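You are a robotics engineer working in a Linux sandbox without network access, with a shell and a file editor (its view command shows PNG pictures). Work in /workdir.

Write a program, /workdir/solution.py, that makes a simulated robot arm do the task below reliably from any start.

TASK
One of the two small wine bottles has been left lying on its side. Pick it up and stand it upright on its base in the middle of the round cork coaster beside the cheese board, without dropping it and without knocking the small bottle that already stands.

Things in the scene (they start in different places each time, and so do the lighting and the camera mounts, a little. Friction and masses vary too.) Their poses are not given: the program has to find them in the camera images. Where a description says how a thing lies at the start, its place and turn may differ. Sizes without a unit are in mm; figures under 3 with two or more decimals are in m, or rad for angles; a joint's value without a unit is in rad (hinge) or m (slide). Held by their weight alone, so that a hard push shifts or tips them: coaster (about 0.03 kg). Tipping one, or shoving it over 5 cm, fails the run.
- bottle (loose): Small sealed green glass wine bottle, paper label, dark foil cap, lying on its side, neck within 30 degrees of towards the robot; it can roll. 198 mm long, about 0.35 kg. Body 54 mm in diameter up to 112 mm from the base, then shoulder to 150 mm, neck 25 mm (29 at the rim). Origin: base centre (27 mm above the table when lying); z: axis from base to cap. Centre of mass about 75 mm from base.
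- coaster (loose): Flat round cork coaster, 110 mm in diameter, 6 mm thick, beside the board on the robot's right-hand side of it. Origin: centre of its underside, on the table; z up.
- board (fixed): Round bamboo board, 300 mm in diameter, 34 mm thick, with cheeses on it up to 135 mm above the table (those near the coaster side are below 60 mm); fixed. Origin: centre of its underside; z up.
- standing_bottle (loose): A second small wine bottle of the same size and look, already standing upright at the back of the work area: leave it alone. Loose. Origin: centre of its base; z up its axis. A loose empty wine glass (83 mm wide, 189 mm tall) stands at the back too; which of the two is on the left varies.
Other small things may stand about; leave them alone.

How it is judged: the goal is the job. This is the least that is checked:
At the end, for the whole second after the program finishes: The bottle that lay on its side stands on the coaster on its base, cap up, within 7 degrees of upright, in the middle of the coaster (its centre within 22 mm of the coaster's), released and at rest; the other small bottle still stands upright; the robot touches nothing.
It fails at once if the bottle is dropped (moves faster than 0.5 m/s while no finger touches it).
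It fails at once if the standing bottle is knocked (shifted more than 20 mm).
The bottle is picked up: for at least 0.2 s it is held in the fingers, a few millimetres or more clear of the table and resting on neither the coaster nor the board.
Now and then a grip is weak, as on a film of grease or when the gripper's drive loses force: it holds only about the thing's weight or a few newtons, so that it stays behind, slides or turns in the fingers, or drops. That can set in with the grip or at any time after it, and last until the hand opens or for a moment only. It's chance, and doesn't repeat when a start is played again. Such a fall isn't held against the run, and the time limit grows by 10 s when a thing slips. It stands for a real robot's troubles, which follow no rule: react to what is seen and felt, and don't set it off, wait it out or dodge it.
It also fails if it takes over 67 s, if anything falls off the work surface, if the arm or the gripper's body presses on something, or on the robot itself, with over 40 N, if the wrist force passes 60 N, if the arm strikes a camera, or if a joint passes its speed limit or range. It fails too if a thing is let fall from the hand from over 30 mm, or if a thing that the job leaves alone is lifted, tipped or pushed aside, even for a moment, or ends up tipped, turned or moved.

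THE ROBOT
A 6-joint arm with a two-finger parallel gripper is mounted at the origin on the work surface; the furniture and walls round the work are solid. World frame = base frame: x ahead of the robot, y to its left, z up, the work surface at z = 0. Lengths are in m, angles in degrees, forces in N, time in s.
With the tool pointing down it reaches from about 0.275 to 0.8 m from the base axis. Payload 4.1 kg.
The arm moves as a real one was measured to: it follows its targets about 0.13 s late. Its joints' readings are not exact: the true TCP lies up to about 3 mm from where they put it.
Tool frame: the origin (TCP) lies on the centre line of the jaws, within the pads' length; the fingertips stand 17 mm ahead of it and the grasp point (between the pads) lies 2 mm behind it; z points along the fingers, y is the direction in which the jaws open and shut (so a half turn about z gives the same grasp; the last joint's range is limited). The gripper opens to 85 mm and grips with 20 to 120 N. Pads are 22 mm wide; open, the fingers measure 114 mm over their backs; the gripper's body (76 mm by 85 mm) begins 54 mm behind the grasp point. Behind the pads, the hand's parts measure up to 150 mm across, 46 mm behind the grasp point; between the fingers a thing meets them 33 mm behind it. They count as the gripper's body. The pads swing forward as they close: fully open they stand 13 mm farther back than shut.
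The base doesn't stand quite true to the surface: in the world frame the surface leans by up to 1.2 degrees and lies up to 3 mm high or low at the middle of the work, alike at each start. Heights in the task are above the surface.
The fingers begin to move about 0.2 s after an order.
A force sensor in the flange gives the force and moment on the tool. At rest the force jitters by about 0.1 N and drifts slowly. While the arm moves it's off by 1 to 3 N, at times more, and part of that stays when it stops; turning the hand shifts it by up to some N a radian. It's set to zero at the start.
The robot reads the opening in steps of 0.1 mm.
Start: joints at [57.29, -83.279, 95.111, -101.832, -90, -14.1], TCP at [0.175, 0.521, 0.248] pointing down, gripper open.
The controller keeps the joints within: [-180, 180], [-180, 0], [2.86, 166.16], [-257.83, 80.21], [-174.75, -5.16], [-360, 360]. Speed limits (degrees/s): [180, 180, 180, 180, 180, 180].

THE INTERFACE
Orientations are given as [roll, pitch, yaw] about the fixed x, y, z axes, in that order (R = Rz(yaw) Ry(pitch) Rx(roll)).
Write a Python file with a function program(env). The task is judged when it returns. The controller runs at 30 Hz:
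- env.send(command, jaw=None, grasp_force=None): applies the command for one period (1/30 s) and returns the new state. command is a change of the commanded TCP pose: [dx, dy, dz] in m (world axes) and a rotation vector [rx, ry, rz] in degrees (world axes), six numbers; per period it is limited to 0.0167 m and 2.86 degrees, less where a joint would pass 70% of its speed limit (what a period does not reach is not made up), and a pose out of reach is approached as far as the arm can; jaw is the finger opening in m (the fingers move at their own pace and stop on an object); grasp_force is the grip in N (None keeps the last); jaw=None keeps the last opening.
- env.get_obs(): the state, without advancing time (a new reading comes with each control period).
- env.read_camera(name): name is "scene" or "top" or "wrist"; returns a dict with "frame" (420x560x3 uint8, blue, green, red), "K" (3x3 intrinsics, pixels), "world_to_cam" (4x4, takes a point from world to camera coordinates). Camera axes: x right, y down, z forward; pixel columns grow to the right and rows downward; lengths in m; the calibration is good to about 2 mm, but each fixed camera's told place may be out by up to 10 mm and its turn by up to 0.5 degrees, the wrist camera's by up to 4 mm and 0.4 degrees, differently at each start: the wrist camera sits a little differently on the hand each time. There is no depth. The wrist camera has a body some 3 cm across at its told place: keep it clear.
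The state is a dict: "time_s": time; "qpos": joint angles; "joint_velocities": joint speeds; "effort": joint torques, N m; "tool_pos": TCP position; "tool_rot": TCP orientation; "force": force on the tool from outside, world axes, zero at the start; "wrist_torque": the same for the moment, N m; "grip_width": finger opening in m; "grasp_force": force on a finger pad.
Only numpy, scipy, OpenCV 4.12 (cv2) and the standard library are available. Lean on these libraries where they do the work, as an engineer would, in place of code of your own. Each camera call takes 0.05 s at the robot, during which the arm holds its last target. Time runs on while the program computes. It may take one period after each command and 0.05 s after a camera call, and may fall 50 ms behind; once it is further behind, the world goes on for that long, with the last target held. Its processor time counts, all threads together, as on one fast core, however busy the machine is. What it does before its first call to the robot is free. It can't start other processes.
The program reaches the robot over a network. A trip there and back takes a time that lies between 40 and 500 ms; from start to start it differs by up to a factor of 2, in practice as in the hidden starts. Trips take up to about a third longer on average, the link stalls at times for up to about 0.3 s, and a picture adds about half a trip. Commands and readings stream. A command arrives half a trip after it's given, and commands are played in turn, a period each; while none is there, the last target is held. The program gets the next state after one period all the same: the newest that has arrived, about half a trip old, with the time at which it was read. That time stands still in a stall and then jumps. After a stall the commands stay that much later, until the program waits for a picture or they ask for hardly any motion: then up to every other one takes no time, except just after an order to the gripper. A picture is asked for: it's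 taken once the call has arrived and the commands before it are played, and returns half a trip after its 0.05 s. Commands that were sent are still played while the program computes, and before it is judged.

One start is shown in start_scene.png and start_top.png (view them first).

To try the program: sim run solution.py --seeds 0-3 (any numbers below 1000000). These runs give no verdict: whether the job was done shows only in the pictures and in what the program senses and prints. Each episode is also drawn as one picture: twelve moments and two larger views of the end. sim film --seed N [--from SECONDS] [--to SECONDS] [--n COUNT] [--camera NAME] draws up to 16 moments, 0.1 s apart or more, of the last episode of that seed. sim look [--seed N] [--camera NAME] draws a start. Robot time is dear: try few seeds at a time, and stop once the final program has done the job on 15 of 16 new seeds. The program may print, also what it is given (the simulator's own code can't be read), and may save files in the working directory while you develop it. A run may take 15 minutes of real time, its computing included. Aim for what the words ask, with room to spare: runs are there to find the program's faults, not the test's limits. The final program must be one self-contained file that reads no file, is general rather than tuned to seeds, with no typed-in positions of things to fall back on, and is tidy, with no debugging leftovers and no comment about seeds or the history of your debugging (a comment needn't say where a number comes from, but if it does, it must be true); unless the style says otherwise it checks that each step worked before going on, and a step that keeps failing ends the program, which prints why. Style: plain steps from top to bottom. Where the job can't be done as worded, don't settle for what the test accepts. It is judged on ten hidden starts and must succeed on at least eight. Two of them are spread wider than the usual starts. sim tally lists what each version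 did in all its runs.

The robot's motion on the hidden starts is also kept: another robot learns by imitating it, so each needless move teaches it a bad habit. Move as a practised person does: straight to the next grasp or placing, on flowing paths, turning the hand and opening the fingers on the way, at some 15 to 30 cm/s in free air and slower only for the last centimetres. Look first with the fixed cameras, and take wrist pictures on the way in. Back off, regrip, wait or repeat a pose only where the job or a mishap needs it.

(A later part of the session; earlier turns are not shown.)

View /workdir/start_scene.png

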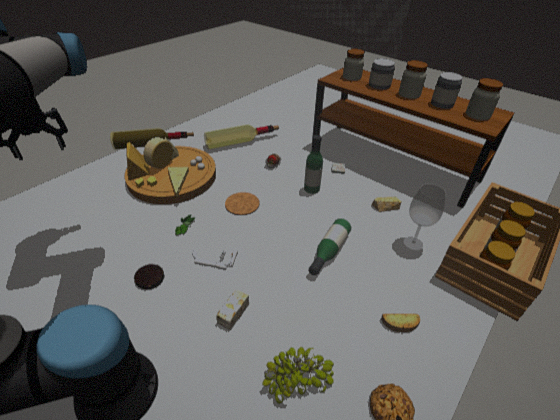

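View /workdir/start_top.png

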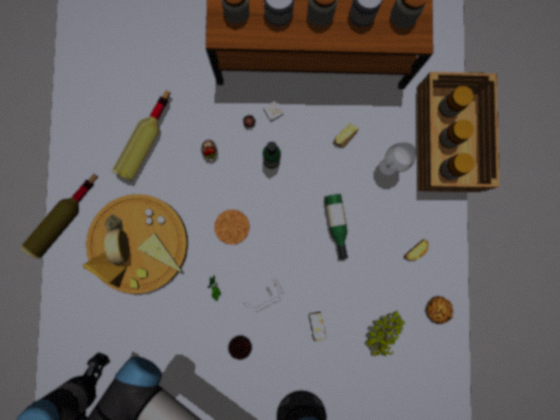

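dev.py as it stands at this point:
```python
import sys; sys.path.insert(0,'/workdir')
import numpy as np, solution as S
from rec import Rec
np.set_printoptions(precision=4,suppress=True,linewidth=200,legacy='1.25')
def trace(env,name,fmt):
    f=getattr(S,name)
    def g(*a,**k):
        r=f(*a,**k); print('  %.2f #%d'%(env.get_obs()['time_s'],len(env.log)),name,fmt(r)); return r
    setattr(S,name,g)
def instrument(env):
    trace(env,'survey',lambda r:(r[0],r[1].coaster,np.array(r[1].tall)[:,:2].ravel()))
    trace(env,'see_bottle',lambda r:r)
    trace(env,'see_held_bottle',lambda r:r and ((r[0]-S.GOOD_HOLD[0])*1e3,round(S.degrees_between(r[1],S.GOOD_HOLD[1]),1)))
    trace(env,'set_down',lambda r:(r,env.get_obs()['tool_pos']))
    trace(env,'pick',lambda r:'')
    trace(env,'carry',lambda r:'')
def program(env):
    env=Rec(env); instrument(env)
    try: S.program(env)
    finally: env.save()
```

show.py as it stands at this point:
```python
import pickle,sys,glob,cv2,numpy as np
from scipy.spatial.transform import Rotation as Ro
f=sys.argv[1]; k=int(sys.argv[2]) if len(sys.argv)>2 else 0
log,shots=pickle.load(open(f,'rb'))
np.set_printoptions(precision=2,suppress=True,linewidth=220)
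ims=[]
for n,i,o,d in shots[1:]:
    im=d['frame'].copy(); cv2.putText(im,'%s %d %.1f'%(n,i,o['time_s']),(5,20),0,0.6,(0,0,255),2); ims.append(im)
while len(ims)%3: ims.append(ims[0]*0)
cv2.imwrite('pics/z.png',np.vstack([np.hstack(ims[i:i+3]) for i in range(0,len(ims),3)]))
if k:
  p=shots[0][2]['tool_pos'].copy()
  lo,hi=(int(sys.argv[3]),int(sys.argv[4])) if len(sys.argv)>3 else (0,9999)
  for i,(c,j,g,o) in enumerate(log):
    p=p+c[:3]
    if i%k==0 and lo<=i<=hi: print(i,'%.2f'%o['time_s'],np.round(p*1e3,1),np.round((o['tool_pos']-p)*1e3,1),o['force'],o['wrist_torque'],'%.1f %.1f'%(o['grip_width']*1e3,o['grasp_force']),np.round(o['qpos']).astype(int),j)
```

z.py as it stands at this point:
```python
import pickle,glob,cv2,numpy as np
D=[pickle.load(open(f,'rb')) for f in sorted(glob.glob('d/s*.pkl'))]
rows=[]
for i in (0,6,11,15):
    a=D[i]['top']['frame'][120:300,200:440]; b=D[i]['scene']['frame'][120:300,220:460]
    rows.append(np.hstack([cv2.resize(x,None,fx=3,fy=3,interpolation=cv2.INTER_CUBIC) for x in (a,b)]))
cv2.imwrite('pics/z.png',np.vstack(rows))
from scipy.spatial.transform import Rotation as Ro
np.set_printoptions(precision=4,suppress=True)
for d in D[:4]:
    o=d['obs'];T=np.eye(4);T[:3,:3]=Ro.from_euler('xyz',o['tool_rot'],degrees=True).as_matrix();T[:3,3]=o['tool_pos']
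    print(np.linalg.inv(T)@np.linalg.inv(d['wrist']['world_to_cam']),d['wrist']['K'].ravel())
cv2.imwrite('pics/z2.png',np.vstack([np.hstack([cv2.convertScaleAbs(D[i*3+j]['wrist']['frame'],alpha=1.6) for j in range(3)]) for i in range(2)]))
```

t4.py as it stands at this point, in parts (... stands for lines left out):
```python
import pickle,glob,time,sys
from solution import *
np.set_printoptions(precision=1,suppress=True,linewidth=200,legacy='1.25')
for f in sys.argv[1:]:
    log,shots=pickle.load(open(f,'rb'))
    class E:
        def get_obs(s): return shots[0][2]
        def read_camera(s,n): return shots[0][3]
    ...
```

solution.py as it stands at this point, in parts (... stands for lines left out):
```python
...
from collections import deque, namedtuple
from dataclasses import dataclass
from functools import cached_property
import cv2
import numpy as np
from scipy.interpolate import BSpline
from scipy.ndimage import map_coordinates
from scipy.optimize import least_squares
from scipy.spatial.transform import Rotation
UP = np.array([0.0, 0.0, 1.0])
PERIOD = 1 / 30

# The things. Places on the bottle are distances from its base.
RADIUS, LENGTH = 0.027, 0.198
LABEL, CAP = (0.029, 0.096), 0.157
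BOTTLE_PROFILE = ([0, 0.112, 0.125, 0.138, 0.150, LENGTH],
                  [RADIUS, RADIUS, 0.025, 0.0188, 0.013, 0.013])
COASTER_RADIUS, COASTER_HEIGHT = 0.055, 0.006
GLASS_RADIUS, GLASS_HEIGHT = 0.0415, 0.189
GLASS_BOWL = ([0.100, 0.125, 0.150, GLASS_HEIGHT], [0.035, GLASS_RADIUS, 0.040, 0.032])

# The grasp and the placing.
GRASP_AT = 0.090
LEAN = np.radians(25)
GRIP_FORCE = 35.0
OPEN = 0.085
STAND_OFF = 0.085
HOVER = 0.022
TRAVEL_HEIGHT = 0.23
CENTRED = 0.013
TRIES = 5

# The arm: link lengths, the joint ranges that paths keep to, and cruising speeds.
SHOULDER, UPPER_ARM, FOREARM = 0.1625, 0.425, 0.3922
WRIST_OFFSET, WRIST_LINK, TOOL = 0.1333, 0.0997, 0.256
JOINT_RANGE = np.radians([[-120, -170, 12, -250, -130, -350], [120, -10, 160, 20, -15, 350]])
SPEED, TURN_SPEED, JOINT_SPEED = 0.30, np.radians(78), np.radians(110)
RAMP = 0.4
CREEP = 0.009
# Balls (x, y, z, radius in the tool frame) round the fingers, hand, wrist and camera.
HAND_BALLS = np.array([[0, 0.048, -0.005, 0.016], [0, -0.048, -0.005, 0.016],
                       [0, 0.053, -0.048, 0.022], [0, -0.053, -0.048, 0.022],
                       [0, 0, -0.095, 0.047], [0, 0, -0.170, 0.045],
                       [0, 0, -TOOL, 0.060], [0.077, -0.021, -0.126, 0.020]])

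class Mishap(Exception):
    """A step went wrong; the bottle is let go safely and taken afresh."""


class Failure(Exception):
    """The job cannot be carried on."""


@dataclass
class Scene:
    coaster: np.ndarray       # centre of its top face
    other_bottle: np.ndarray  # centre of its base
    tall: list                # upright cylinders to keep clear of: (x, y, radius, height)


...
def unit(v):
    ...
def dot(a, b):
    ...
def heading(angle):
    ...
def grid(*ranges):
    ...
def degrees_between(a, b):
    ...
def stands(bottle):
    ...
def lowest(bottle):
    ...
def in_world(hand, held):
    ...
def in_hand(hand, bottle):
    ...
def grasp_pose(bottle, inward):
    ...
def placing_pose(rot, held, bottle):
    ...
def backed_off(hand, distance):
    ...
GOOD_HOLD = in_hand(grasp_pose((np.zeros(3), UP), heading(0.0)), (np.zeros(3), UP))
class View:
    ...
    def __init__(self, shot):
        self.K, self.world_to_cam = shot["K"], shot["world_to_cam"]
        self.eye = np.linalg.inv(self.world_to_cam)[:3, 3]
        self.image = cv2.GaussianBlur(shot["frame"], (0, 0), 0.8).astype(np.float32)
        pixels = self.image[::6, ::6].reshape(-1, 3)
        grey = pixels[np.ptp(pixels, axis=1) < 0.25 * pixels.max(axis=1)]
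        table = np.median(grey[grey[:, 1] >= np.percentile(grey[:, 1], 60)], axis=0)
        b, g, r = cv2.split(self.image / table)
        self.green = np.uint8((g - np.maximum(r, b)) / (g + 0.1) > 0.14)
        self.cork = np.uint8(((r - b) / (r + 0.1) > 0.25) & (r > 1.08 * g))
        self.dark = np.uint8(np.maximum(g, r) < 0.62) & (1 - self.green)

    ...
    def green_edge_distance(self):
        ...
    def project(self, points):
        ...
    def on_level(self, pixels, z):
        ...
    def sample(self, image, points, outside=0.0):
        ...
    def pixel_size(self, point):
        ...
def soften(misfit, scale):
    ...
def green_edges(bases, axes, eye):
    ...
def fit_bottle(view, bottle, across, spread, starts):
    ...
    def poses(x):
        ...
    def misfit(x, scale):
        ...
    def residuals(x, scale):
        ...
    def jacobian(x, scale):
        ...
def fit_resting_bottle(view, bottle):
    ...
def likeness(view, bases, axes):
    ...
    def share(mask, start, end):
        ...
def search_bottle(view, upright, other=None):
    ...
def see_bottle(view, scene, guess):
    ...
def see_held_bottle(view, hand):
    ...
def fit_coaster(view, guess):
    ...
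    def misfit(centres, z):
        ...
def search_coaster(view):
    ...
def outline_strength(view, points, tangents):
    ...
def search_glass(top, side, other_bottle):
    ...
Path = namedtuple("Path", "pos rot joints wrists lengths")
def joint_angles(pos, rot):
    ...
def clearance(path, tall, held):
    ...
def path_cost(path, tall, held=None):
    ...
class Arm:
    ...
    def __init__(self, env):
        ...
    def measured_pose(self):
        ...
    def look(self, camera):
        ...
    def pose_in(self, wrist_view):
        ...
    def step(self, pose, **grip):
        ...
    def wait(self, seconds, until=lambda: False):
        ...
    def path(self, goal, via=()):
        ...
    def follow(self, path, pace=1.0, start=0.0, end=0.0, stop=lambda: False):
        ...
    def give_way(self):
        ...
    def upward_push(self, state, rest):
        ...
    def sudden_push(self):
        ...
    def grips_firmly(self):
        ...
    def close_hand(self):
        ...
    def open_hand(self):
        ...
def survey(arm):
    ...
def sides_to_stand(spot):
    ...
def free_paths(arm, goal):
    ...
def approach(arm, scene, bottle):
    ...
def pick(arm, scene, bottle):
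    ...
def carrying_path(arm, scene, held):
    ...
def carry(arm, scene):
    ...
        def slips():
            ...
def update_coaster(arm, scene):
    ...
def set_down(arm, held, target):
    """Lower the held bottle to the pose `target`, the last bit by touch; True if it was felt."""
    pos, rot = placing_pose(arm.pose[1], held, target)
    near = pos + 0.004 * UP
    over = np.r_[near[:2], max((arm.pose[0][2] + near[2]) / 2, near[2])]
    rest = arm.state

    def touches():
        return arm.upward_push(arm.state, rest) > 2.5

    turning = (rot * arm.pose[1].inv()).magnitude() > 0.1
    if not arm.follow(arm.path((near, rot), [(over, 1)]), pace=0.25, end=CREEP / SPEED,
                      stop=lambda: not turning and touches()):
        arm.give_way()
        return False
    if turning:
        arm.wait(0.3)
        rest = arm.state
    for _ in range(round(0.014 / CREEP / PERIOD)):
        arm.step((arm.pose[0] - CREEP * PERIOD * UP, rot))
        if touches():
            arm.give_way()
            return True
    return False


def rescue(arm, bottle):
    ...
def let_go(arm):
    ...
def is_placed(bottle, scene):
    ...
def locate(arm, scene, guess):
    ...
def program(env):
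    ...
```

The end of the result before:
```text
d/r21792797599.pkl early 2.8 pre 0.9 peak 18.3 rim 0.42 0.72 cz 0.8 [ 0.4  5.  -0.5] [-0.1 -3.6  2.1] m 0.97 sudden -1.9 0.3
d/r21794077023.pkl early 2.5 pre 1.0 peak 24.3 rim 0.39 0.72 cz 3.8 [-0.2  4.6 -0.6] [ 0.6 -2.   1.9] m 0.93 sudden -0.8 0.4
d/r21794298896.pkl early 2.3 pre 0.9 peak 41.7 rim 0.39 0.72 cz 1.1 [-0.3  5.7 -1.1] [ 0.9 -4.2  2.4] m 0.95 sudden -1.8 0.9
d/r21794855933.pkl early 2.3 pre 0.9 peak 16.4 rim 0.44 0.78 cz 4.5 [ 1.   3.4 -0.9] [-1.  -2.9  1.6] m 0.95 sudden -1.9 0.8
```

```bash
cd /workdir; for r in 0.054 0.0535 0.053; do echo $r; sed "s/^from solution import \*/import solution; solution.COASTER_RADIUS=$r\nfrom solution import */" t4.py > t5.py; python t5.py d/r217*.pkl; done
cat > t6.py <<'E'
import pickle,sys
from solution import *
ims=[]
for f in ('d/r21792797599.pkl','d/r21794077023.pkl'):
  log,shots=pickle.load(open(f,'rb'))
  for s in shots[-2:]:
    v=View(s[3]); im=cv2.resize(s[3]['frame'][:140,180:500],None,fx=3,fy=3,interpolation=cv2.INTER_NEAREST)
    for m,c in ((v.cork,(0,0,255)),(v.green,(255,0,0))):
        cs=cv2.findContours(cv2.resize(m[:140,180:500],None,fx=3,fy=3,interpolation=cv2.INTER_NEAREST),cv2.RETR_LIST,1)[0]; cv2.drawContours(im,cs,-1,c,1)
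    ims.append(im)
cv2.imwrite('pics/z.png',np.vstack([np.hstack(ims[:2]),np.hstack(ims[2:])]))
E
python t6.py
```

View /workdir/pics/z.png

```text
0.054
d/r21792797599.pkl early 0.8 pre 0.9 peak 18.3 rim 0.42 0.72 cz 2.8 [-0.   4.  -0.6] [0.6 0.2 0.2] m 0.97 sudden -1.9 0.3
d/r21794077023.pkl early 0.5 pre 1.0 peak 24.3 rim 0.39 0.72 cz 5.7 [-0.5  3.6 -0.6] [ 1.2  1.8 -0. ] m 0.93 sudden -0.8 0.4
d/r21794298896.pkl early 0.3 pre 0.9 peak 41.7 rim 0.39 0.72 cz 3.1 [-0.5  4.5 -1.2] [ 0.9 -0.3  0.4] m 0.95 sudden -1.8 0.9
d/r21794855933.pkl early 0.4 pre 0.9 peak 16.4 rim 0.44 0.78 cz 6.5 [ 0.5  2.6 -0.9] [ 0.5  0.6 -0.3] m 0.95 sudden -1.9 0.8
0.0535
d/r21792797599.pkl early -0.2 pre 0.9 peak 18.3 rim 0.42 0.72 cz 3.8 [-0.2  3.5 -0.6] [ 1.   2.1 -0.7] m 0.97 sudden -1.9 0.3
d/r21794077023.pkl early -0.4 pre 1.0 peak 24.3 rim 0.39 0.72 cz 6.7 [-0.6  3.  -0.5] [ 1.5  3.7 -1. ] m 0.93 sudden -0.8 0.4
d/r21794298896.pkl early -0.7 pre 0.9 peak 41.7 rim 0.39 0.72 cz 4.1 [-0.6  4.  -1.2] [ 0.9  1.6 -0.6] m 0.95 sudden -1.8 0.9
d/r21794855933.pkl early -0.6 pre 0.9 peak 16.4 rim 0.44 0.78 cz 7.4 [ 0.2  2.1 -0.8] [ 1.3  2.4 -1.3] m 0.95 sudden -1.9 0.8
0.053
d/r21792797599.pkl early -1.2 pre 0.9 peak 18.3 rim 0.42 0.72 cz 4.9 [-0.5  3.1 -0.7] [ 1.4  4.  -1.7] m 0.97 sudden -1.9 0.3
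d/r21794077023.pkl early -1.4 pre 1.0 peak 24.3 rim 0.39 0.72 cz 7.6 [-0.8  2.5 -0.5] [ 1.8  5.7 -2. ] m 0.93 sudden -0.8 0.4
d/r21794298896.pkl early -1.7 pre 0.9 peak 41.7 rim 0.39 0.72 cz 5.1 [-0.7  3.4 -1.2] [ 0.9  3.5 -1.5] m 0.95 sudden -1.8 0.9
d/r21794855933.pkl early -1.5 pre 0.9 peak 16.4 rim 0.44 0.78 cz 8.4 [-0.1  1.7 -0.8] [ 2.   4.2 -2.3] m 0.95 sudden -1.9 0.8
```

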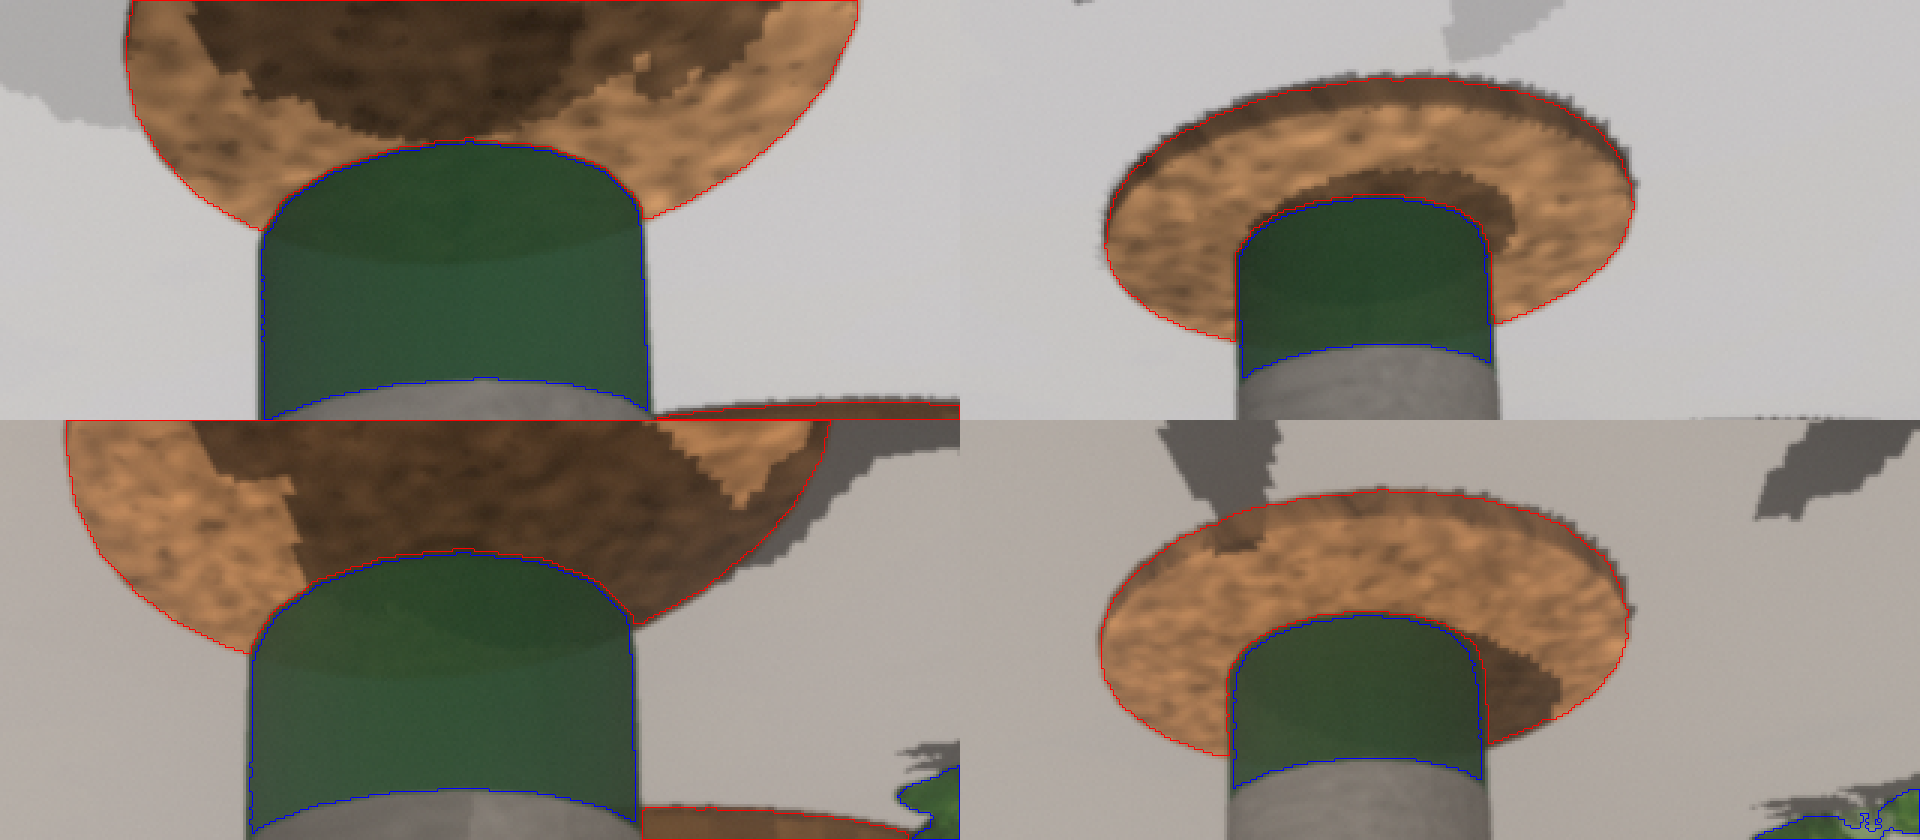

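```bash
cd /workdir; cat > ed.py <<'E'
class Ed:
    def __enter__(s): s.s=open('/workdir/solution.py').read(); return s
    def __call__(s,a,b):
        assert s.s.count(a)==1,(s.s.count(a),a)
        s.s=s.s.replace(a,b)
    def __exit__(s,t,*a):
        if t is None: open('/workdir/solution.py','w').write(s.s)
E
python - <<'E'
from ed import Ed
with Ed() as R:
    R("COASTER_RADIUS, COASTER_HEIGHT = 0.055, 0.006","COASTER_RADIUS, COASTER_HEIGHT = 0.054, 0.006  # the radius as it shows in the cork mask")
    R("CREEP = 0.009","CREEP = 0.005")
    R("near = pos + 0.004 * UP","near = pos + 0.003 * UP")
    R("""    for _ in range(round(0.014 / CREEP / PERIOD)):
        arm.step((arm.pose[0] - CREEP * PERIOD * UP, rot))
""","""    last_reading = None
    for _ in range(round(0.012 / CREEP / PERIOD)):
        stalled, last_reading = arm.state["time_s"] == last_reading, arm.state["time_s"]
        arm.step(arm.pose if stalled else (arm.pose[0] - CREEP * PERIOD * UP, rot))
""")
E
sim run dev.py --seeds 5-12 | grep -v drawn
```

```text
seed 5: ran (12.05 s, 0.17 s of it while the program computed)
  peaks (forces smoothed over 0.04 s; joint_speed as a share of its limit): {'wrist_N': 14.18, 'joint_speed': 0.46}
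  printed:
      0.93 #0 survey ((array([ 0.6581, -0.1718,  0.0267]), array([-0.8829,  0.4696,  0.0001])), array([0.4816, 0.1976, 0.006 ]), array([ 0.7068, -0.2467,  0.7968,  0.1283]))
      4.17 #87 see_bottle (array([ 0.6647, -0.1722,  0.0259]), array([-0.8891,  0.4578, -0.0031]))
      5.53 #128 pick 
      7.88 #189 see_held_bottle (array([ 0.737 ,  0.5695, -2.1612]), 0.8)
      7.88 #189 carry 
      9.18 #228 set_down (True, array([0.4806, 0.1956, 0.0913]))
      10.68 #264 see_bottle (array([ 0.48  ,  0.1994, -0.0008]), array([-0.0111,  0.0053,  0.9999]))
    done: the bottle stands 4 mm from the middle of the coaster
    saved /workdir/d/r21862825385.pkl
seed 6: ran (12.34 s, 0.21 s of it while the program computed)
  peaks (forces smoothed over 0.04 s; joint_speed as a share of its limit): {'wrist_N': 4.65, 'joint_speed': 0.39}
  printed:
      0.81 #0 survey ((array([ 0.6192, -0.1416,  0.0266]), array([-0.991 , -0.1338, -0.0001])), array([0.6358, 0.2316, 0.006 ]), array([ 0.7785, -0.2577,  0.7585,  0.1773]))
      4.21 #89 see_bottle (array([ 0.6183, -0.1341,  0.0272]), array([-0.9904, -0.1381, -0.0025]))
      5.47 #127 pick 
      8.51 #211 see_held_bottle (array([ 1.0974,  0.5122, -2.627 ]), 0.4)
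      8.51 #211 carry 
      9.58 #243 set_down (True, array([0.6328, 0.2354, 0.0981]))
      10.99 #278 see_bottle (array([0.6338, 0.2364, 0.0057]), array([-0.0151,  0.014 ,  0.9998]))
    done: the bottle stands 2 mm from the middle of the coaster
    saved /workdir/d/r21863288496.pkl
seed 7: ran (11.44 s, 0.21 s of it while the program computed)
  peaks (forces smoothed over 0.04 s; joint_speed as a share of its limit): {'wrist_N': 10.08, 'joint_speed': 0.47}
  printed:
      0.88 #0 survey ((array([ 0.6704, -0.0836,  0.0266]), array([-0.8859,  0.4639,  0.0001])), array([0.4994, 0.2114, 0.006 ]), array([ 0.7722,  0.0682,  0.7672, -0.2818]))
      3.94 #81 see_bottle (array([ 0.6674, -0.0794,  0.0261]), array([-0.892 ,  0.452 , -0.0029]))
      5.23 #120 pick 
      7.47 #179 see_held_bottle (array([ 1.3559, -0.9562, -1.9372]), 0.5)
      7.47 #179 carry 
      8.64 #214 set_down (True, array([0.497 , 0.2116, 0.0957]))
      10.07 #249 see_bottle (array([0.4985, 0.2145, 0.003 ]), array([-0.018 ,  0.006 ,  0.9998]))
    done: the bottle stands 2 mm from the middle of the coaster
    saved /workdir/d/r21863083925.pkl
seed 8: ran (11.54 s, 0.2 s of it while the program computed)
  peaks (forces smoothed over 0.04 s; joint_speed as a share of its limit): {'wrist_N': 9.44, 'joint_speed': 0.47}
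  printed:
      0.78 #0 survey ((array([ 0.6356, -0.0484,  0.0267]), array([-0.9951, -0.0993, -0.    ])), array([0.5385, 0.152 , 0.006 ]), array([ 0.7912,  0.1197,  0.7412, -0.2853]))
      3.89 #81 see_bottle (array([ 0.6357, -0.0391,  0.0244]), array([-0.9939, -0.11  , -0.0008]))
      5.19 #120 pick 
      7.63 #187 see_held_bottle (array([-1.3814, -1.1266,  2.3796]), 1.8)
      7.63 #187 carry 
      8.78 #221 set_down (True, array([0.5371, 0.1542, 0.0969]))
      10.18 #256 see_bottle (array([0.539 , 0.1576, 0.0048]), array([-0.01  ,  0.0118,  0.9999]))
    done: the bottle stands 2 mm from the middle of the coaster
    saved /workdir/d/r21866982485.pkl
seed 9: ran (11.93 s, 0.23 s of it while the program computed)
  peaks (forces smoothed over 0.04 s; joint_speed as a share of its limit): {'wrist_N': 5.63, 'joint_speed': 0.59}
  printed:
      0.68 #0 survey ((array([ 0.6007, -0.1801,  0.0267]), array([-0.9709, -0.2393, -0.0002])), array([0.6395, 0.2664, 0.006 ]), array([ 0.763 , -0.2561,  0.763 ,  0.1139]))
      3.98 #93 see_bottle (array([ 0.5928, -0.182 ,  0.0255]), array([-0.9672, -0.2541, -0.0035]))
      5.25 #131 pick 
      8.20 #214 see_held_bottle (array([ 0.5617,  1.3551, -0.815 ]), 0.3)
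      8.20 #214 carry 
      9.21 #244 set_down (True, array([0.6256, 0.2602, 0.097 ]))
      10.54 #278 see_bottle (array([0.6262, 0.2662, 0.0042]), array([-0.0145,  0.003 ,  0.9999]))
    done: the bottle stands 1 mm from the middle of the coaster
    saved /workdir/d/r21881935342.pkl
seed 10: ran (12.57 s, 0.24 s of it while the program computed)
  peaks (forces smoothed over 0.04 s; joint_speed as a share of its limit): {'wrist_N': 7.6, 'joint_speed': 0.42}
  printed:
      0.72 #0 survey ((array([ 0.5936, -0.2756,  0.0266]), array([-0.7379,  0.6749,  0.0001])), array([0.5514, 0.1556, 0.006 ]), array([ 0.8152,  0.1531,  0.7252, -0.2469]))
      4.10 #92 see_bottle (array([ 0.5975, -0.2746,  0.0239]), array([-0.7463,  0.6656, -0.0034]))
      5.70 #140 pick 
    felt the bottle slip or touch something
      6.59 #161 see_held_bottle (array([-0.3584, -2.9032,  3.774 ]), 0.9)
      8.76 #217 see_held_bottle (array([-0.0539, -2.9581,  3.4234]), 1.1)
      8.76 #217 carry 
      9.88 #251 set_down (True, array([0.5508, 0.147 , 0.0988]))
      11.22 #285 see_bottle (array([0.556 , 0.1556, 0.0051]), array([-0.0175,  0.0108,  0.9998]))
    done: the bottle stands 2 mm from the middle of the coaster
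    saved /workdir/d/r21877749762.pkl
seed 11: ran (11.11 s, 0.19 s of it while the program computed)
  peaks (forces smoothed over 0.04 s; joint_speed as a share of its limit): {'wrist_N': 11.18, 'joint_speed': 0.53}
  printed:
      0.81 #0 survey ((array([ 0.5182, -0.1471,  0.0266]), array([-0.7638,  0.6455,  0.    ])), array([0.476 , 0.1703, 0.006 ]), array([ 0.7488,  0.1221,  0.7288, -0.2629]))
      3.71 #79 see_bottle (array([ 0.528 , -0.1443,  0.0206]), array([-0.7681,  0.6403, -0.0029]))
      5.08 #120 pick 
      7.28 #179 see_held_bottle (array([ 1.2914, -0.3509, -3.8452]), 1.3)
      7.28 #179 carry 
      8.34 #211 set_down (True, array([0.4878, 0.1757, 0.0971]))
      9.75 #246 see_bottle (array([0.4866, 0.1767, 0.0055]), array([-0.0102,  0.0157,  0.9998]))
    done: the bottle stands 2 mm from the middle of the coaster
    saved /workdir/d/r21877852689.pkl
seed 12: ran (10.81 s, 0.16 s of it while the program computed)
  peaks (forces smoothed over 0.04 s; joint_speed as a share of its limit): {'wrist_N': 11.63, 'joint_speed': 0.51}
  printed:
      0.67 #0 survey ((array([0.5753, 0.0456, 0.0266]), array([-0.9981,  0.0614, -0.0002])), array([0.4492, 0.1909, 0.006 ]), array([ 0.749 , -0.2502,  0.744 ,  0.1048]))
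      3.33 #69 see_bottle (array([0.5759, 0.0408, 0.0252]), array([-0.9987,  0.0513, -0.0024]))
      4.62 #108 pick 
      6.97 #172 see_held_bottle (array([ 0.8471, -0.4505, -2.6096]), 0.6)
      6.97 #172 carry 
      8.13 #207 set_down (True, array([0.4472, 0.1793, 0.0939]))
      9.47 #241 see_bottle (array([0.4481, 0.1825, 0.002 ]), array([-0.0133,  0.0039,  0.9999]))
    done: the bottle stands 3 mm from the middle of the coaster
    saved /workdir/d/r21879023896.pkl
8 run
```

```bash
cd /workdir; python t4.py d/r218*.pkl; python show.py d/r21877749762.pkl 1 112 170
```

View /workdir/pics/z.png

```text
d/r21862825385.pkl early 0.4 pre 1.0 peak 21.9 rim 0.42 0.78 cz 0.1 [-0.4  6.  -1.5] [ 0.5 -4.   0.6] m 0.95 sudden -2.1 1.0
d/r21863083925.pkl early 0.4 pre 0.8 peak 15.6 rim 0.42 0.72 cz 3.6 [-0.9  3.9 -0.8] [ 0.9 -2.   0.2] m 0.95 sudden -2.2 0.9
d/r21863288496.pkl early 0.5 pre 0.9 peak 6.9 rim 0.44 0.81 cz 6.4 [-0.9  0.3  0.2] [ 1.8 -0.3 -1. ] m 1.00 sudden -0.3 0.6
d/r21866982485.pkl early 0.5 pre 1.0 peak 14.4 rim 0.42 0.78 cz 5.4 [ 0.   3.4 -0.8] [-0.2 -2.1  0.1] m 0.97 sudden -1.0 0.4
d/r21877749762.pkl 5
d/r21877852689.pkl early 0.9 pre 0.9 peak 18.1 rim 0.44 0.78 cz 5.4 [-0.4  2.2 -0.2] [-0.1 -1.6  0.3] m 1.00 sudden -2.6 0.7
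d/r21879023896.pkl early 0.2 pre 1.3 peak 19.4 rim 0.36 0.78 cz 2.8 [-0.5  4.9 -1.2] [ 0.7 -2.6  0.3] m 0.97 sudden -0.7 0.8
d/r21881935342.pkl early 0.9 pre 1.0 peak 7.9 rim 0.44 0.72 cz 4.7 [ 0.8  5.3 -1.5] [ 0.1 -1.   1. ] m 0.60 sudden -0.7 0.5
112 4.79 [ 529.2 -213.7   26.9] [-7.   6.2 20.1] [ 2.03  0.83 -0.19] [ 0.46  0.55 -0.03] 85.4 0.0 [ -34  -71  128 -172  -93    7] None
113 4.80 [ 529.4 -213.8   26.3] [-6.9  6.  19.6] [ 2.43 -0.15  1.23] [ 0.46  0.58 -0.01] 85.4 0.0 [ -34  -71  128 -172  -93    7] None
114 4.80 [ 529.4 -213.8   26.3] [-6.9  6.  19.6] [ 2.43 -0.15  1.23] [ 0.46  0.58 -0.01] 85.4 0.0 [ -34  -71  128 -172  -93    7] 0.0
115 4.80 [ 529.4 -213.8   26.3] [-6.9  6.  19.6] [ 2.43 -0.15  1.23] [ 0.46  0.58 -0.01] 85.4 0.0 [ -34  -71  128 -172  -93    7] None
116 4.80 [ 529.4 -213.8   26.3] [-6.9  6.  19.6] [ 2.43 -0.15  1.23] [ 0.46  0.58 -0.01] 85.4 0.0 [ -34  -71  128 -172  -93    7] None
117 4.80 [ 529.4 -213.8   26.3] [-6.9  6.  19.6] [ 2.43 -0.15  1.23] [ 0.46  0.58 -0.01] 85.4 0.0 [ -34  -71  128 -172  -93    7] None
118 4.80 [ 529.4 -213.8   26.3] [-6.9  6.  19.6] [ 2.43 -0.15  1.23] [ 0.46  0.58 -0.01] 85.4 0.0 [ -34  -71  128 -172  -93    7] None
119 4.80 [ 529.4 -213.8   26.3] [-6.9  6.  19.6] [ 2.43 -0.15  1.23] [ 0.46  0.58 -0.01] 85.4 0.0 [ -34  -71  128 -172  -93    7] None
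120 5.06 [ 529.4 -213.8   26.3] [-0.8  0.7  1.9] [2.81 0.44 0.02] [ 0.46  0.55 -0.04] 85.4 0.0 [ -34  -68  127 -175  -93    7] None
121 5.09 [ 529.4 -213.8   26.3] [-0.7  0.6  1.7] [ 2.59  0.66 -0.04] [ 0.45  0.55 -0.04] 85.4 0.0 [ -34  -68  127 -175  -93    7] None
122 5.13 [ 529.4 -213.8   26.3] [-0.6  0.5  1.6] [2.03 0.79 0.15] [ 0.46  0.57 -0.03] 85.4 0.0 [ -34  -68  127 -175  -93    7] None
123 5.17 [ 529.4 -213.8   26.3] [-0.5  0.5  1.4] [1.95 0.63 0.65] [ 0.45  0.56 -0.03] 85.4 0.0 [ -34  -68  127 -175  -93    7] None
124 5.19 [ 529.4 -213.8   26.3] [-0.4  0.4  1.2] [ 1.66  1.07 -0.48] [ 0.45  0.52 -0.02] 85.4 0.0 [ -34  -68  127 -175  -93    7] None
125 5.22 [ 529.4 -213.8   26.3] [-0.3  0.3  0.9] [1.97 0.14 0.31] [ 0.46  0.55 -0.02] 85.4 0.0 [ -34  -68  127 -175  -93    7] None
126 5.27 [ 529.4 -213.8   26.3] [-0.2  0.2  0.5] [ 2.03  0.32 -0.35] [ 0.46  0.54 -0.02] 85.4 0.0 [ -34  -67  127 -175  -93    7] None
127 5.30 [ 529.4 -213.8   26.3] [-0.1  0.1  0.3] [2.55 0.19 0.19] [ 0.46  0.55 -0.02] 85.4 0.0 [ -34  -67  127 -175  -93    7] None
128 5.33 [ 529.4 -213.8   26.3] [-0.1  0.1  0.1] [2.61 0.31 0.24] [ 0.46  0.54 -0.03] 85.4 0.0 [ -34  -67  127 -175  -93    7] None
129 5.36 [ 529.4 -213.8   26.3] [-0.1  0.   0.1] [ 2.4   0.55 -0.16] [ 0.46  0.54 -0.03] 85.4 0.0 [ -34  -67  127 -175  -93    7] None
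130 5.40 [ 529.4 -213.8   26.3] [-0.  0.  0.] [2.82 0.66 0.15] [ 0.45  0.53 -0.03] 82.0 0.0 [ -34  -67  127 -175  -93    7] None
131 5.42 [ 529.4 -213.8   26.3] [-0.  0.  0.] [ 2.35  0.53 -0.22] [ 0.46  0.55 -0.04] 78.7 0.0 [ -34  -67  127 -175  -93    7] None
132 5.45 [ 529.4 -213.8   26.3] [-0.  0.  0.] [ 2.68  0.76 -0.16] [ 0.46  0.55 -0.05] 75.5 0.0 [ -34  -67  127 -175  -93    7] None
133 5.49 [ 529.4 -213.8   26.3] [-0.  0. -0.] [2.27 1.08 0.18] [ 0.46  0.55 -0.04] 69.7 0.0 [ -34  -67  127 -175  -93    7] None
134 5.53 [ 529.4 -213.8   26.3] [-0.  0.  0.] [2.54 0.87 0.02] [ 0.46  0.54 -0.04] 63.9 0.0 [ -34  -67  127 -175  -93    7] None
135 5.54 [ 529.4 -213.8   26.3] [-0.  0. -0.] [2.48 0.78 0.2 ] [ 0.46  0.56 -0.03] 62.8 0.0 [ -34  -67  127 -175  -93    7] None
136 5.54 [ 529.4 -213.8   26.3] [-0.  0. -0.] [2.48 0.78 0.2 ] [ 0.46  0.56 -0.03] 62.8 0.0 [ -34  -67  127 -175  -93    7] None
137 5.54 [ 529.4 -213.8   26.3] [-0.  0. -0.] [2.48 0.78 0.2 ] [ 0.46  0.56 -0.03] 62.8 0.0 [ -34  -67  127 -175  -93    7] None
138 5.54 [ 529.4 -213.8   26.3] [-0.  0. -0.] [2.48 0.78 0.2 ] [ 0.46  0.56 -0.03] 62.8 0.0 [ -34  -67  127 -175  -93    7] None
139 5.70 [ 529.4 -213.8   26.3] [ 0.1 -0.1  0.3] [0.63 0.99 3.86] [ 0.25  0.64 -0.1 ] 53.9 36.0 [ -34  -67  127 -175  -93    7] None
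140 5.72 [ 528.9 -213.4   27.6] [ 0.5 -0.6 -1. ] [0.79 0.97 4.  ] [ 0.26  0.65 -0.11] 53.9 36.0 [ -34  -67  127 -175  -93    7] None
141 5.76 [ 528.5 -213.    28.8] [ 1.  -1.  -2.2] [0.7  1.1  4.14] [ 0.26  0.65 -0.11] 53.9 36.0 [ -34  -67  127 -175  -93    7] None
142 5.79 [ 528.1 -212.6   30.1] [ 1.4 -1.4 -3.5] [0.38 0.73 4.31] [ 0.25  0.65 -0.11] 53.9 36.0 [ -34  -67  127 -175  -93    7] None
143 5.83 [ 527.3 -211.8   32.3] [ 2.2 -2.2 -5.8] [1.79 0.38 2.6 ] [ 0.26  0.53 -0.14] 53.9 36.9 [ -34  -67  127 -175  -93    7] None
144 5.85 [ 526.2 -210.6   35.5] [ 3.2 -3.4 -9. ] [1.47 0.44 2.6 ] [ 0.24  0.54 -0.17] 53.9 37.0 [ -34  -67  127 -175  -93    7] None
145 5.90 [ 524.9 -209.    39.4] [  4.5  -5.  -12.9] [1.51 1.   2.89] [ 0.26  0.57 -0.17] 53.9 37.0 [ -34  -67  127 -175  -93    7] None
146 5.92 [ 523.5 -206.9   44.1] [  6.   -7.1 -17.6] [ 3.05 -0.08  0.6 ] [ 0.24  0.43 -0.09] 53.9 30.5 [ -34  -67  127 -175  -93    7] None
147 5.97 [ 521.9 -204.3   49.3] [  7.4  -9.6 -22.8] [ 2.77  0.6  -1.22] [ 0.45  0.58 -0.04] 54.0 23.3 [ -34  -67  127 -175  -93    7] None
148 6.00 [ 520.2 -201.    55.1] [  8.8 -12.6 -28.3] [ 2.72  0.75 -2.05] [ 0.54  0.65 -0.04] 54.2 22.1 [ -34  -68  127 -175  -93    7] None
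149 6.02 [ 518.6 -197.    61.4] [ 10.4 -16.4 -34.3] [ 3.01  0.71 -2.17] [ 0.53  0.63 -0.03] 54.2 21.9 [ -34  -68  127 -175  -93    7] None
150 6.06 [ 517.  -192.1   68. ] [ 11.5 -20.9 -39.7] [ 2.7   0.41 -2.14] [ 0.5   0.59 -0.05] 54.2 21.2 [ -34  -68  127 -175  -93    7] None
151 6.10 [ 515.5 -186.4   74.7] [ 12.3 -26.  -44.7] [ 1.93 -0.93 -2.61] [ 0.48  0.58 -0.01] 54.2 20.1 [ -34  -68  128 -174  -93    7] None
152 6.13 [ 515.5 -186.4   74.7] [ 11.5 -25.2 -42.6] [ 3.06 -0.93 -3.68] [ 0.47  0.59 -0.04] 54.2 18.9 [ -34  -69  128 -174  -93    7] None
153 6.17 [ 515.5 -186.4   74.7] [ 10.5 -24.  -39.9] [ 2.9  -1.01 -5.06] [ 0.73  0.85 -0.02] 53.6 41.8 [ -34  -69  128 -173  -93    7] None
154 6.20 [ 515.5 -186.4   74.7] [  9.3 -22.4 -36.4] [ 1.15 -1.22 -5.65] [ 0.7   0.84 -0.05] 53.6 41.8 [ -34  -70  128 -173  -93    7] None
155 6.22 [ 515.5 -186.4   74.7] [  8.3 -21.  -33.3] [ 1.58 -0.68 -4.91] [ 0.67  0.86 -0.06] 53.6 41.8 [ -34  -70  128 -172  -93    7] None
156 6.27 [ 515.5 -186.4   74.7] [  6.6 -18.  -27.4] [ 2.91 -2.4  -4.93] [ 0.65  0.87 -0.05] 53.6 41.8 [ -34  -72  128 -171  -93    8] None
157 6.30 [ 515.5 -186.4   74.7] [  5.1 -14.8 -22.1] [ 2.2  -1.53 -5.62] [ 0.62  0.89 -0.05] 53.6 41.8 [ -34  -73  128 -169  -93    8] None
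158 6.33 [ 515.5 -186.4   74.7] [  4.  -12.  -17.7] [ 3.34 -0.38 -5.69] [ 0.62  0.9  -0.04] 53.6 41.8 [ -33  -74  128 -168  -93    9] None
159 6.37 [ 515.5 -186.4   74.7] [  2.5  -7.4 -10.6] [ 2.06  1.69 -2.9 ] [0.75 0.71 0.  ] 53.6 41.8 [ -33  -75  128 -166  -93    9] None
160 6.39 [ 515.5 -186.4   74.7] [ 2.  -5.3 -7.2] [ 2.49  0.74 -1.1 ] [0.72 0.68 0.03] 53.6 41.9 [ -33  -76  128 -165  -93   10] None
161 6.68 [ 515.2 -186.1   75.6] [ 0.1 -0.2 -1.2] [ 3.28 -0.15 -3.4 ] [0.64 0.79 0.01] 53.6 41.8 [ -33  -77  127 -162  -92   11] None
162 6.70 [ 515.  -185.9   76.5] [ 0.4 -0.4 -2.1] [ 3.02  0.08 -2.89] [ 0.63  0.79 -0.  ] 53.6 41.8 [ -33  -77  127 -162  -92   11] None
163 6.75 [ 514.5 -185.3   78.2] [ 0.9 -1.  -3.8] [ 3.27  0.54 -2.95] [ 0.63  0.79 -0.01] 53.6 41.8 [ -33  -77  127 -162  -92   11] None
164 6.78 [ 513.8 -184.3   80.6] [ 1.5 -1.9 -6.2] [ 3.1  -0.02 -3.36] [ 0.62  0.78 -0.02] 53.6 41.8 [ -33  -77  127 -162  -92   11] None
165 6.81 [ 513.  -182.7   83.8] [ 2.3 -3.5 -9.3] [ 3.22 -0.01 -3.26] [ 0.64  0.81 -0.01] 53.6 41.8 [ -33  -77  127 -162  -92   11] None
166 6.84 [ 512.1 -180.4   87.3] [  3.   -5.7 -12.6] [ 2.89  0.17 -3.5 ] [ 0.61  0.78 -0.02] 53.6 41.8 [ -33  -77  127 -162  -92   11] None
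167 6.88 [ 511.3 -177.3   91.2] [  3.6  -8.6 -15.9] [ 3.25  0.17 -3.66] [ 0.61  0.77 -0.03] 53.6 41.8 [ -33  -77  127 -162  -92   11] None
168 6.91 [ 510.7 -173.4   95.3] [  3.8 -12.1 -18.9] [ 2.75  0.09 -3.69] [ 0.6   0.79 -0.03] 53.6 41.8 [ -33  -77  127 -162  -92   11] None
169 6.94 [ 510.3 -168.6   99.3] [  3.8 -16.3 -21.3] [ 2.83 -0.29 -3.75] [ 0.59  0.78 -0.03] 53.6 41.8 [ -33  -78  127 -162  -92   11] None
170 6.94 [ 510.  -163.   103.1] [  4.  -21.8 -25.2] [ 2.83 -0.29 -3.75] [ 0.59  0.78 -0.03] 53.6 41.8 [ -33  -78  127 -162  -92   11] None
```

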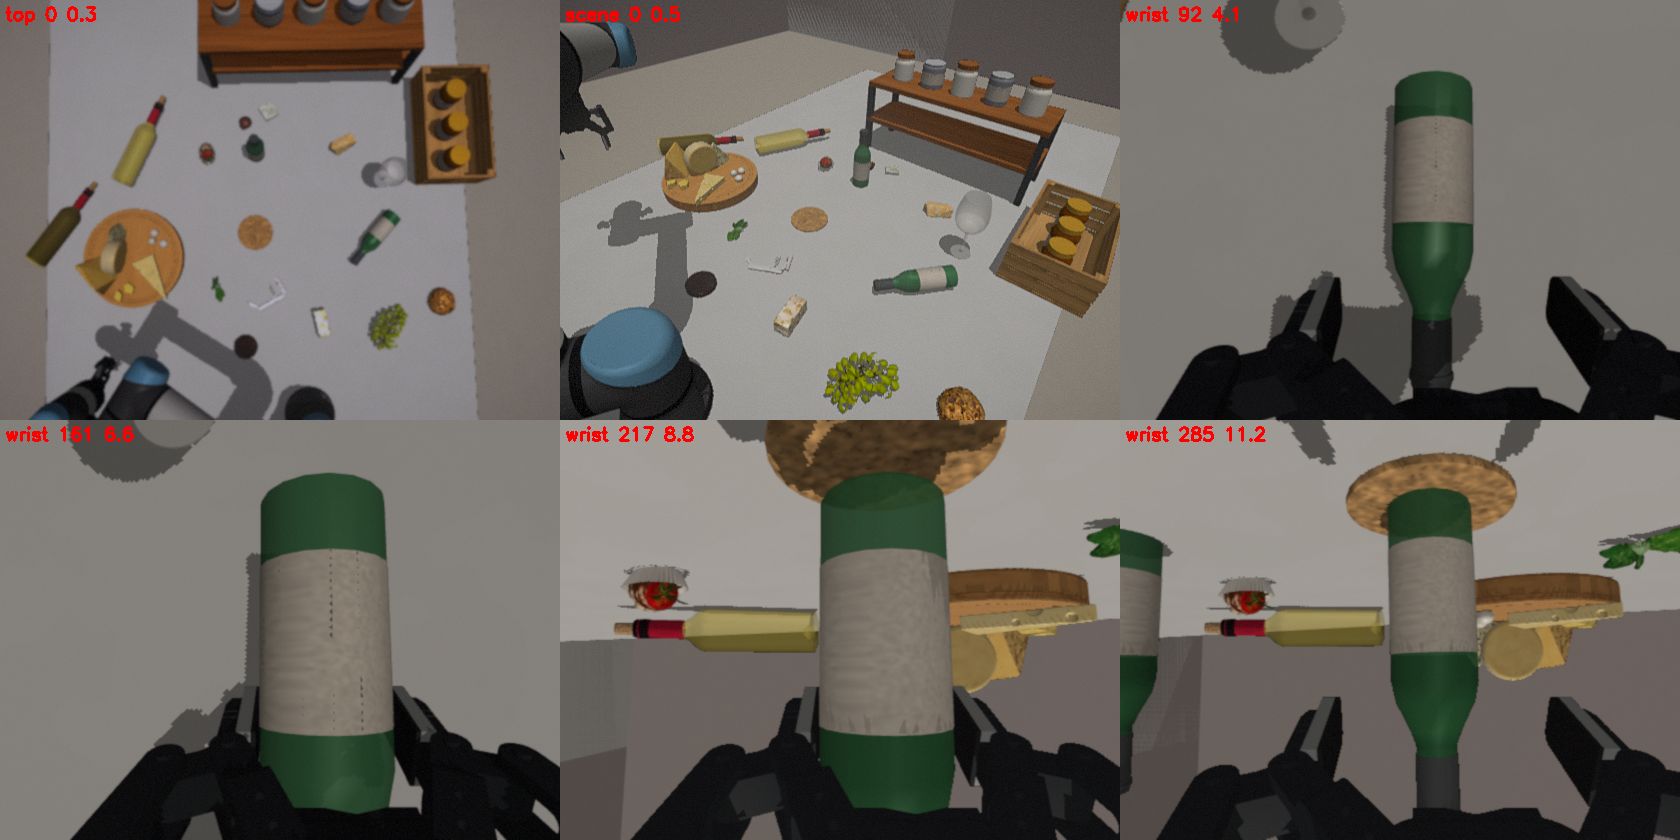

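```bash
cd /workdir; cat > t6.py <<'E'
import pickle,sys
from solution import *
ims=[]
for f in sys.argv[1:]:
  log,shots=pickle.load(open(f,'rb')); r=[]
  for s in shots[-3:]:
    v=View(s[3]); im=cv2.convertScaleAbs(s[3]['frame'],alpha=1.4)
    for m,c in ((v.cork,(0,0,255)),(v.green,(255,0,255))):
        cv2.drawContours(im,cv2.findContours(m,cv2.RETR_LIST,1)[0],-1,c,1)
    r.append(im)
  ims.append(np.hstack(r))
cv2.imwrite('pics/z.png',np.vstack(ims))
E
python t6.py d/r21881935342.pkl d/r21866982485.pkl d/r21863288496.pkl
```

View /workdir/pics/z.png

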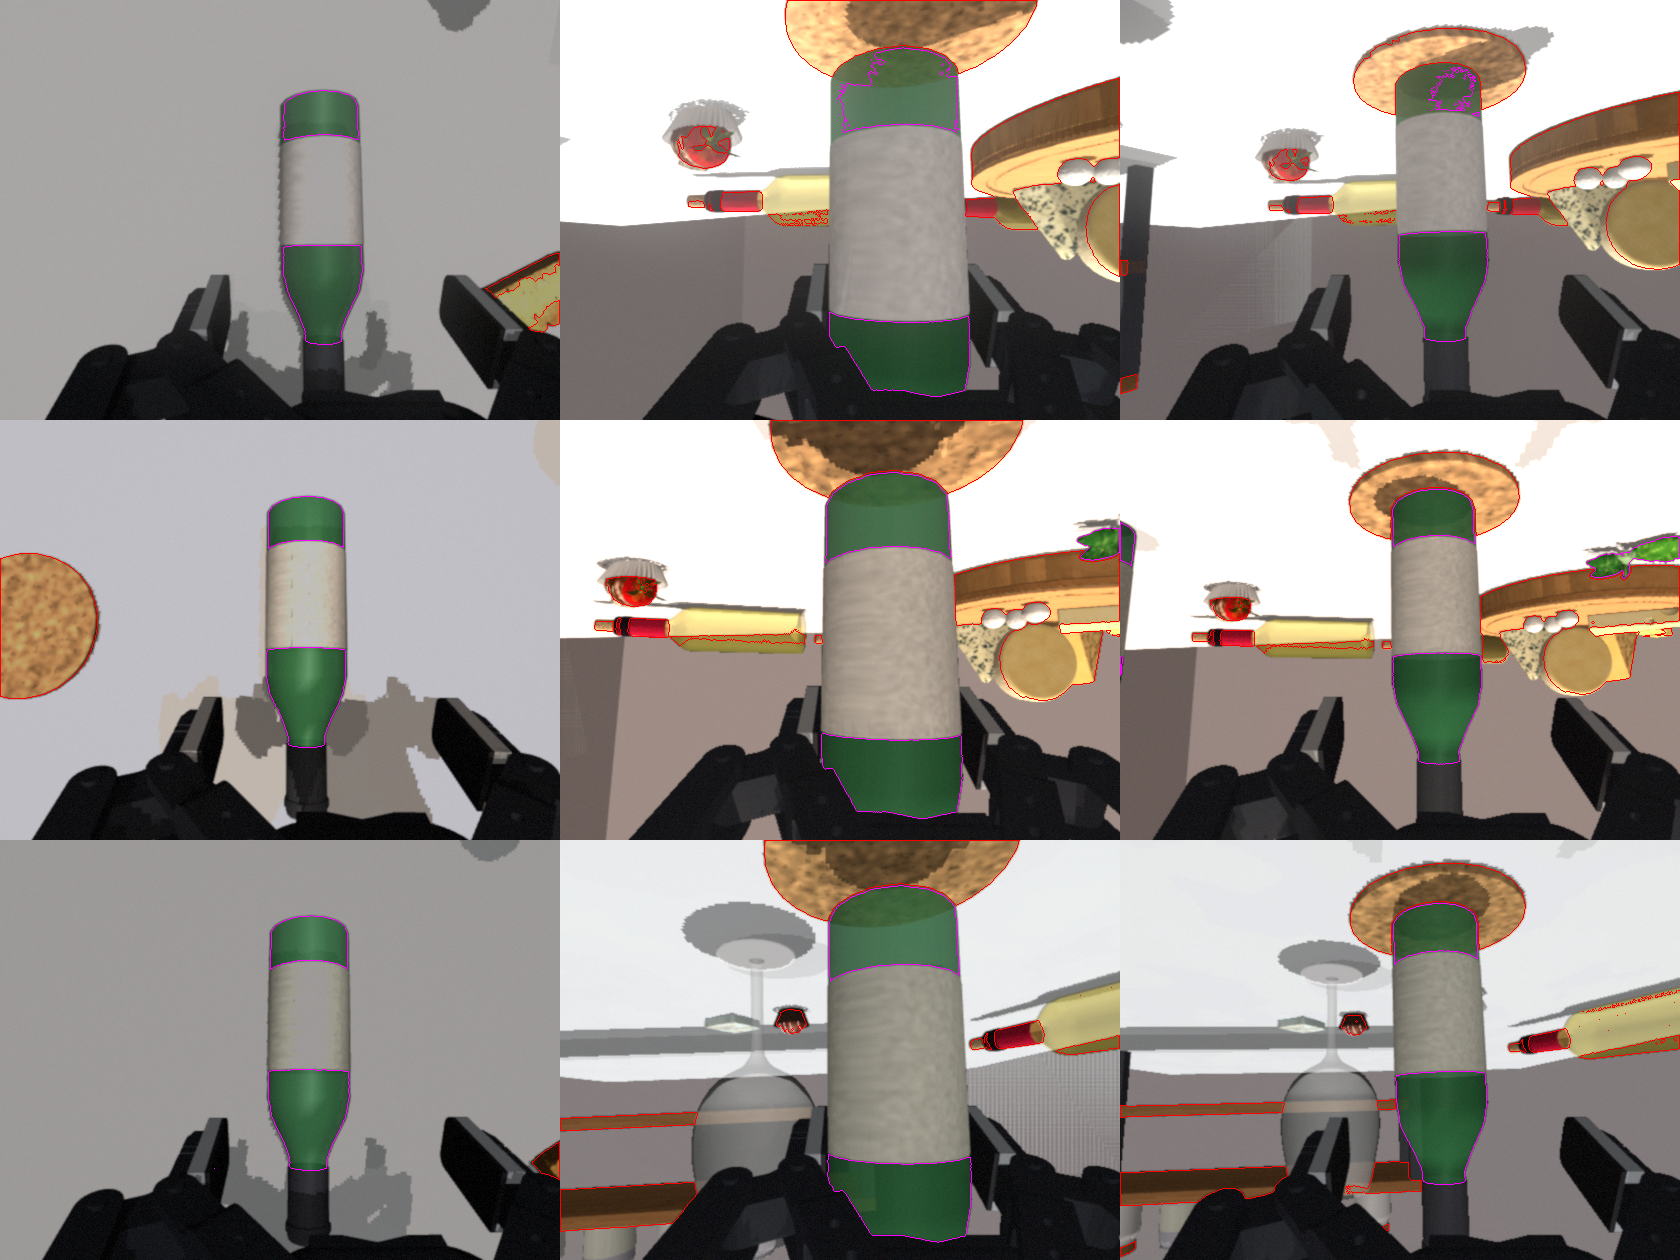

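```bash
cd /workdir; cat > t7.py <<'E'
import pickle,glob,sys
import numpy as np
src=open('solution.py').read()
old="np.uint8((g - np.maximum(r, b)) / (g + 0.1) > 0.14)"
np.set_printoptions(precision=2,suppress=True,linewidth=200,legacy='1.25')
L=[pickle.load(open(f,'rb'))[1] for f in sorted(glob.glob('d/r21[78]*.pkl'))]
D=[pickle.load(open(f,'rb')) for f in sorted(glob.glob('d/s*.pkl'))]
for new in [old,old.replace('.14','.09')]+["np.uint8((g - (r + b) / 2 > %g * (g + 0.1)) & (g - np.maximum(r, b) > %g * (g + 0.1)))"%p for p in ((.14,.06),(.11,.05),(.11,.035))]:
    S={}; exec(src.replace(old,new).replace('@dataclass','@dataclass'),S:={'__name__':'__main__'}); globals().update({k:v for k,v in S.items() if k[0]!='_'})
    M=[]
    for shots in L:
        class E:
            def get_obs(s): return shots[0][2]
            def read_camera(s,n): return shots[0][3]
        a=Arm(E()); W=[View(s[3]) for s in shots if s[0]=='wrist']
        m1=search_bottle(W[1],False)[1]; h=a.pose_in(W[-2]); hb=in_world(h,see_held_bottle(W[-2],h))
        m2=fit_bottle(W[-2],hb,h[1].apply(UP),[.01,.004,.05,.3,.02],np.zeros((1,5)))[1]
        c=fit_coaster(W[-2],np.r_[hb[0][:2],.006])[0]; b,m3=fit_resting_bottle(W[-1],(c,UP))
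        M.append((m1,m2,m3,(hb[0]-c)[2]*1e3,degrees_between(hb[1],UP),np.linalg.norm((b[0]-c)[:2])*1e3,search_bottle(W[-1],True)[1],search_bottle(W[-1],False)[1],search_bottle(W[1],True)[1]))
    M=np.array(M); F=[]
    for d in D:
        t,s=View(d['top']),View(d['scene']); o,m=search_bottle(s,True)
        F.append((m,search_bottle(t,False,o[0])[1],search_bottle(s,False,o[0])[1],search_bottle(s,True,o[0])[1],search_bottle(t,True,o[0])[1]))
    F=np.array(F)
    print(new,'\n',M.min(0),M.mean(0),M.max(0),'\n',F.min(0),F.mean(0),F.max(0))
E
OMP_NUM_THREADS=1 python t7.py
```

```text
np.uint8((g - np.maximum(r, b)) / (g + 0.1) > 0.14) 
 [ 0.84  0.52  0.6  26.39  0.85  0.79  0.6   0.    0.  ] [ 0.98  0.73  0.93 29.33  1.71  2.75  0.93  0.12  0.56] [ 1.    0.78  1.   34.    2.94  5.45  1.    0.28  0.9 ] 
 [0.36 0.83 0.1  0.   0.  ] [0.72 0.92 0.83 0.04 0.08] [0.91 0.98 0.98 0.38 0.69]
np.uint8((g - np.maximum(r, b)) / (g + 0.1) > 0.09) 
 [ 0.98  0.72  0.84 26.16  1.01  0.78  0.84  0.    0.  ] [ 1.    0.75  0.99 29.16  2.44  2.52  0.99  0.12  0.55] [ 1.    0.78  1.   33.85  3.81  5.17  1.    0.52  0.79] 
 [0.78 0.95 0.9  0.   0.  ] [0.9  0.99 0.94 0.02 0.11] [0.93 1.   1.   0.24 0.67]
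np.uint8((g - (r + b) / 2 > 0.14 * (g + 0.1)) & (g - np.maximum(r, b) > 0.06 * (g + 0.1))) 
 [ 0.88  0.62  0.81 26.26  0.71  0.54  0.81  0.    0.  ] [ 0.98  0.75  0.97 29.27  1.93  2.12  0.97  0.1   0.5 ] [ 1.    0.78  1.   33.91  3.37  4.55  1.    0.26  0.78] 
 [0.53 0.91 0.81 0.   0.  ] [0.8  0.96 0.91 0.01 0.36] [0.91 1.   1.   0.19 0.84]
np.uint8((g - (r + b) / 2 > 0.11 * (g + 0.1)) & (g - np.maximum(r, b) > 0.05 * (g + 0.1))) 
 [ 0.98  0.72  0.95 26.1   1.01  0.55  0.95  0.    0.  ] [ 1.    0.76  0.99 29.15  2.48  2.24  0.99  0.12  0.53] [ 1.    0.78  1.   33.86  3.95  4.48  1.    0.52  0.79] 
 [0.72 0.91 0.1  0.   0.  ] [0.87 0.99 0.88 0.05 0.29] [0.93 1.   1.   0.55 0.9 ]
np.uint8((g - (r + b) / 2 > 0.11 * (g + 0.1)) & (g - np.maximum(r, b) > 0.035 * (g + 0.1))) 
 [ 0.98  0.72  0.95 26.09  1.07  0.46  0.95  0.    0.  ] [ 1.    0.76  0.99 29.13  2.53  2.17  0.99  0.13  0.51] [ 1.    0.78  1.   33.84  4.01  4.38  1.    0.52  0.79] 
 [0.72 0.91 0.1  0.   0.  ] [0.87 0.99 0.88 0.09 0.39] [0.93 1.   1.   0.64 0.88]
```

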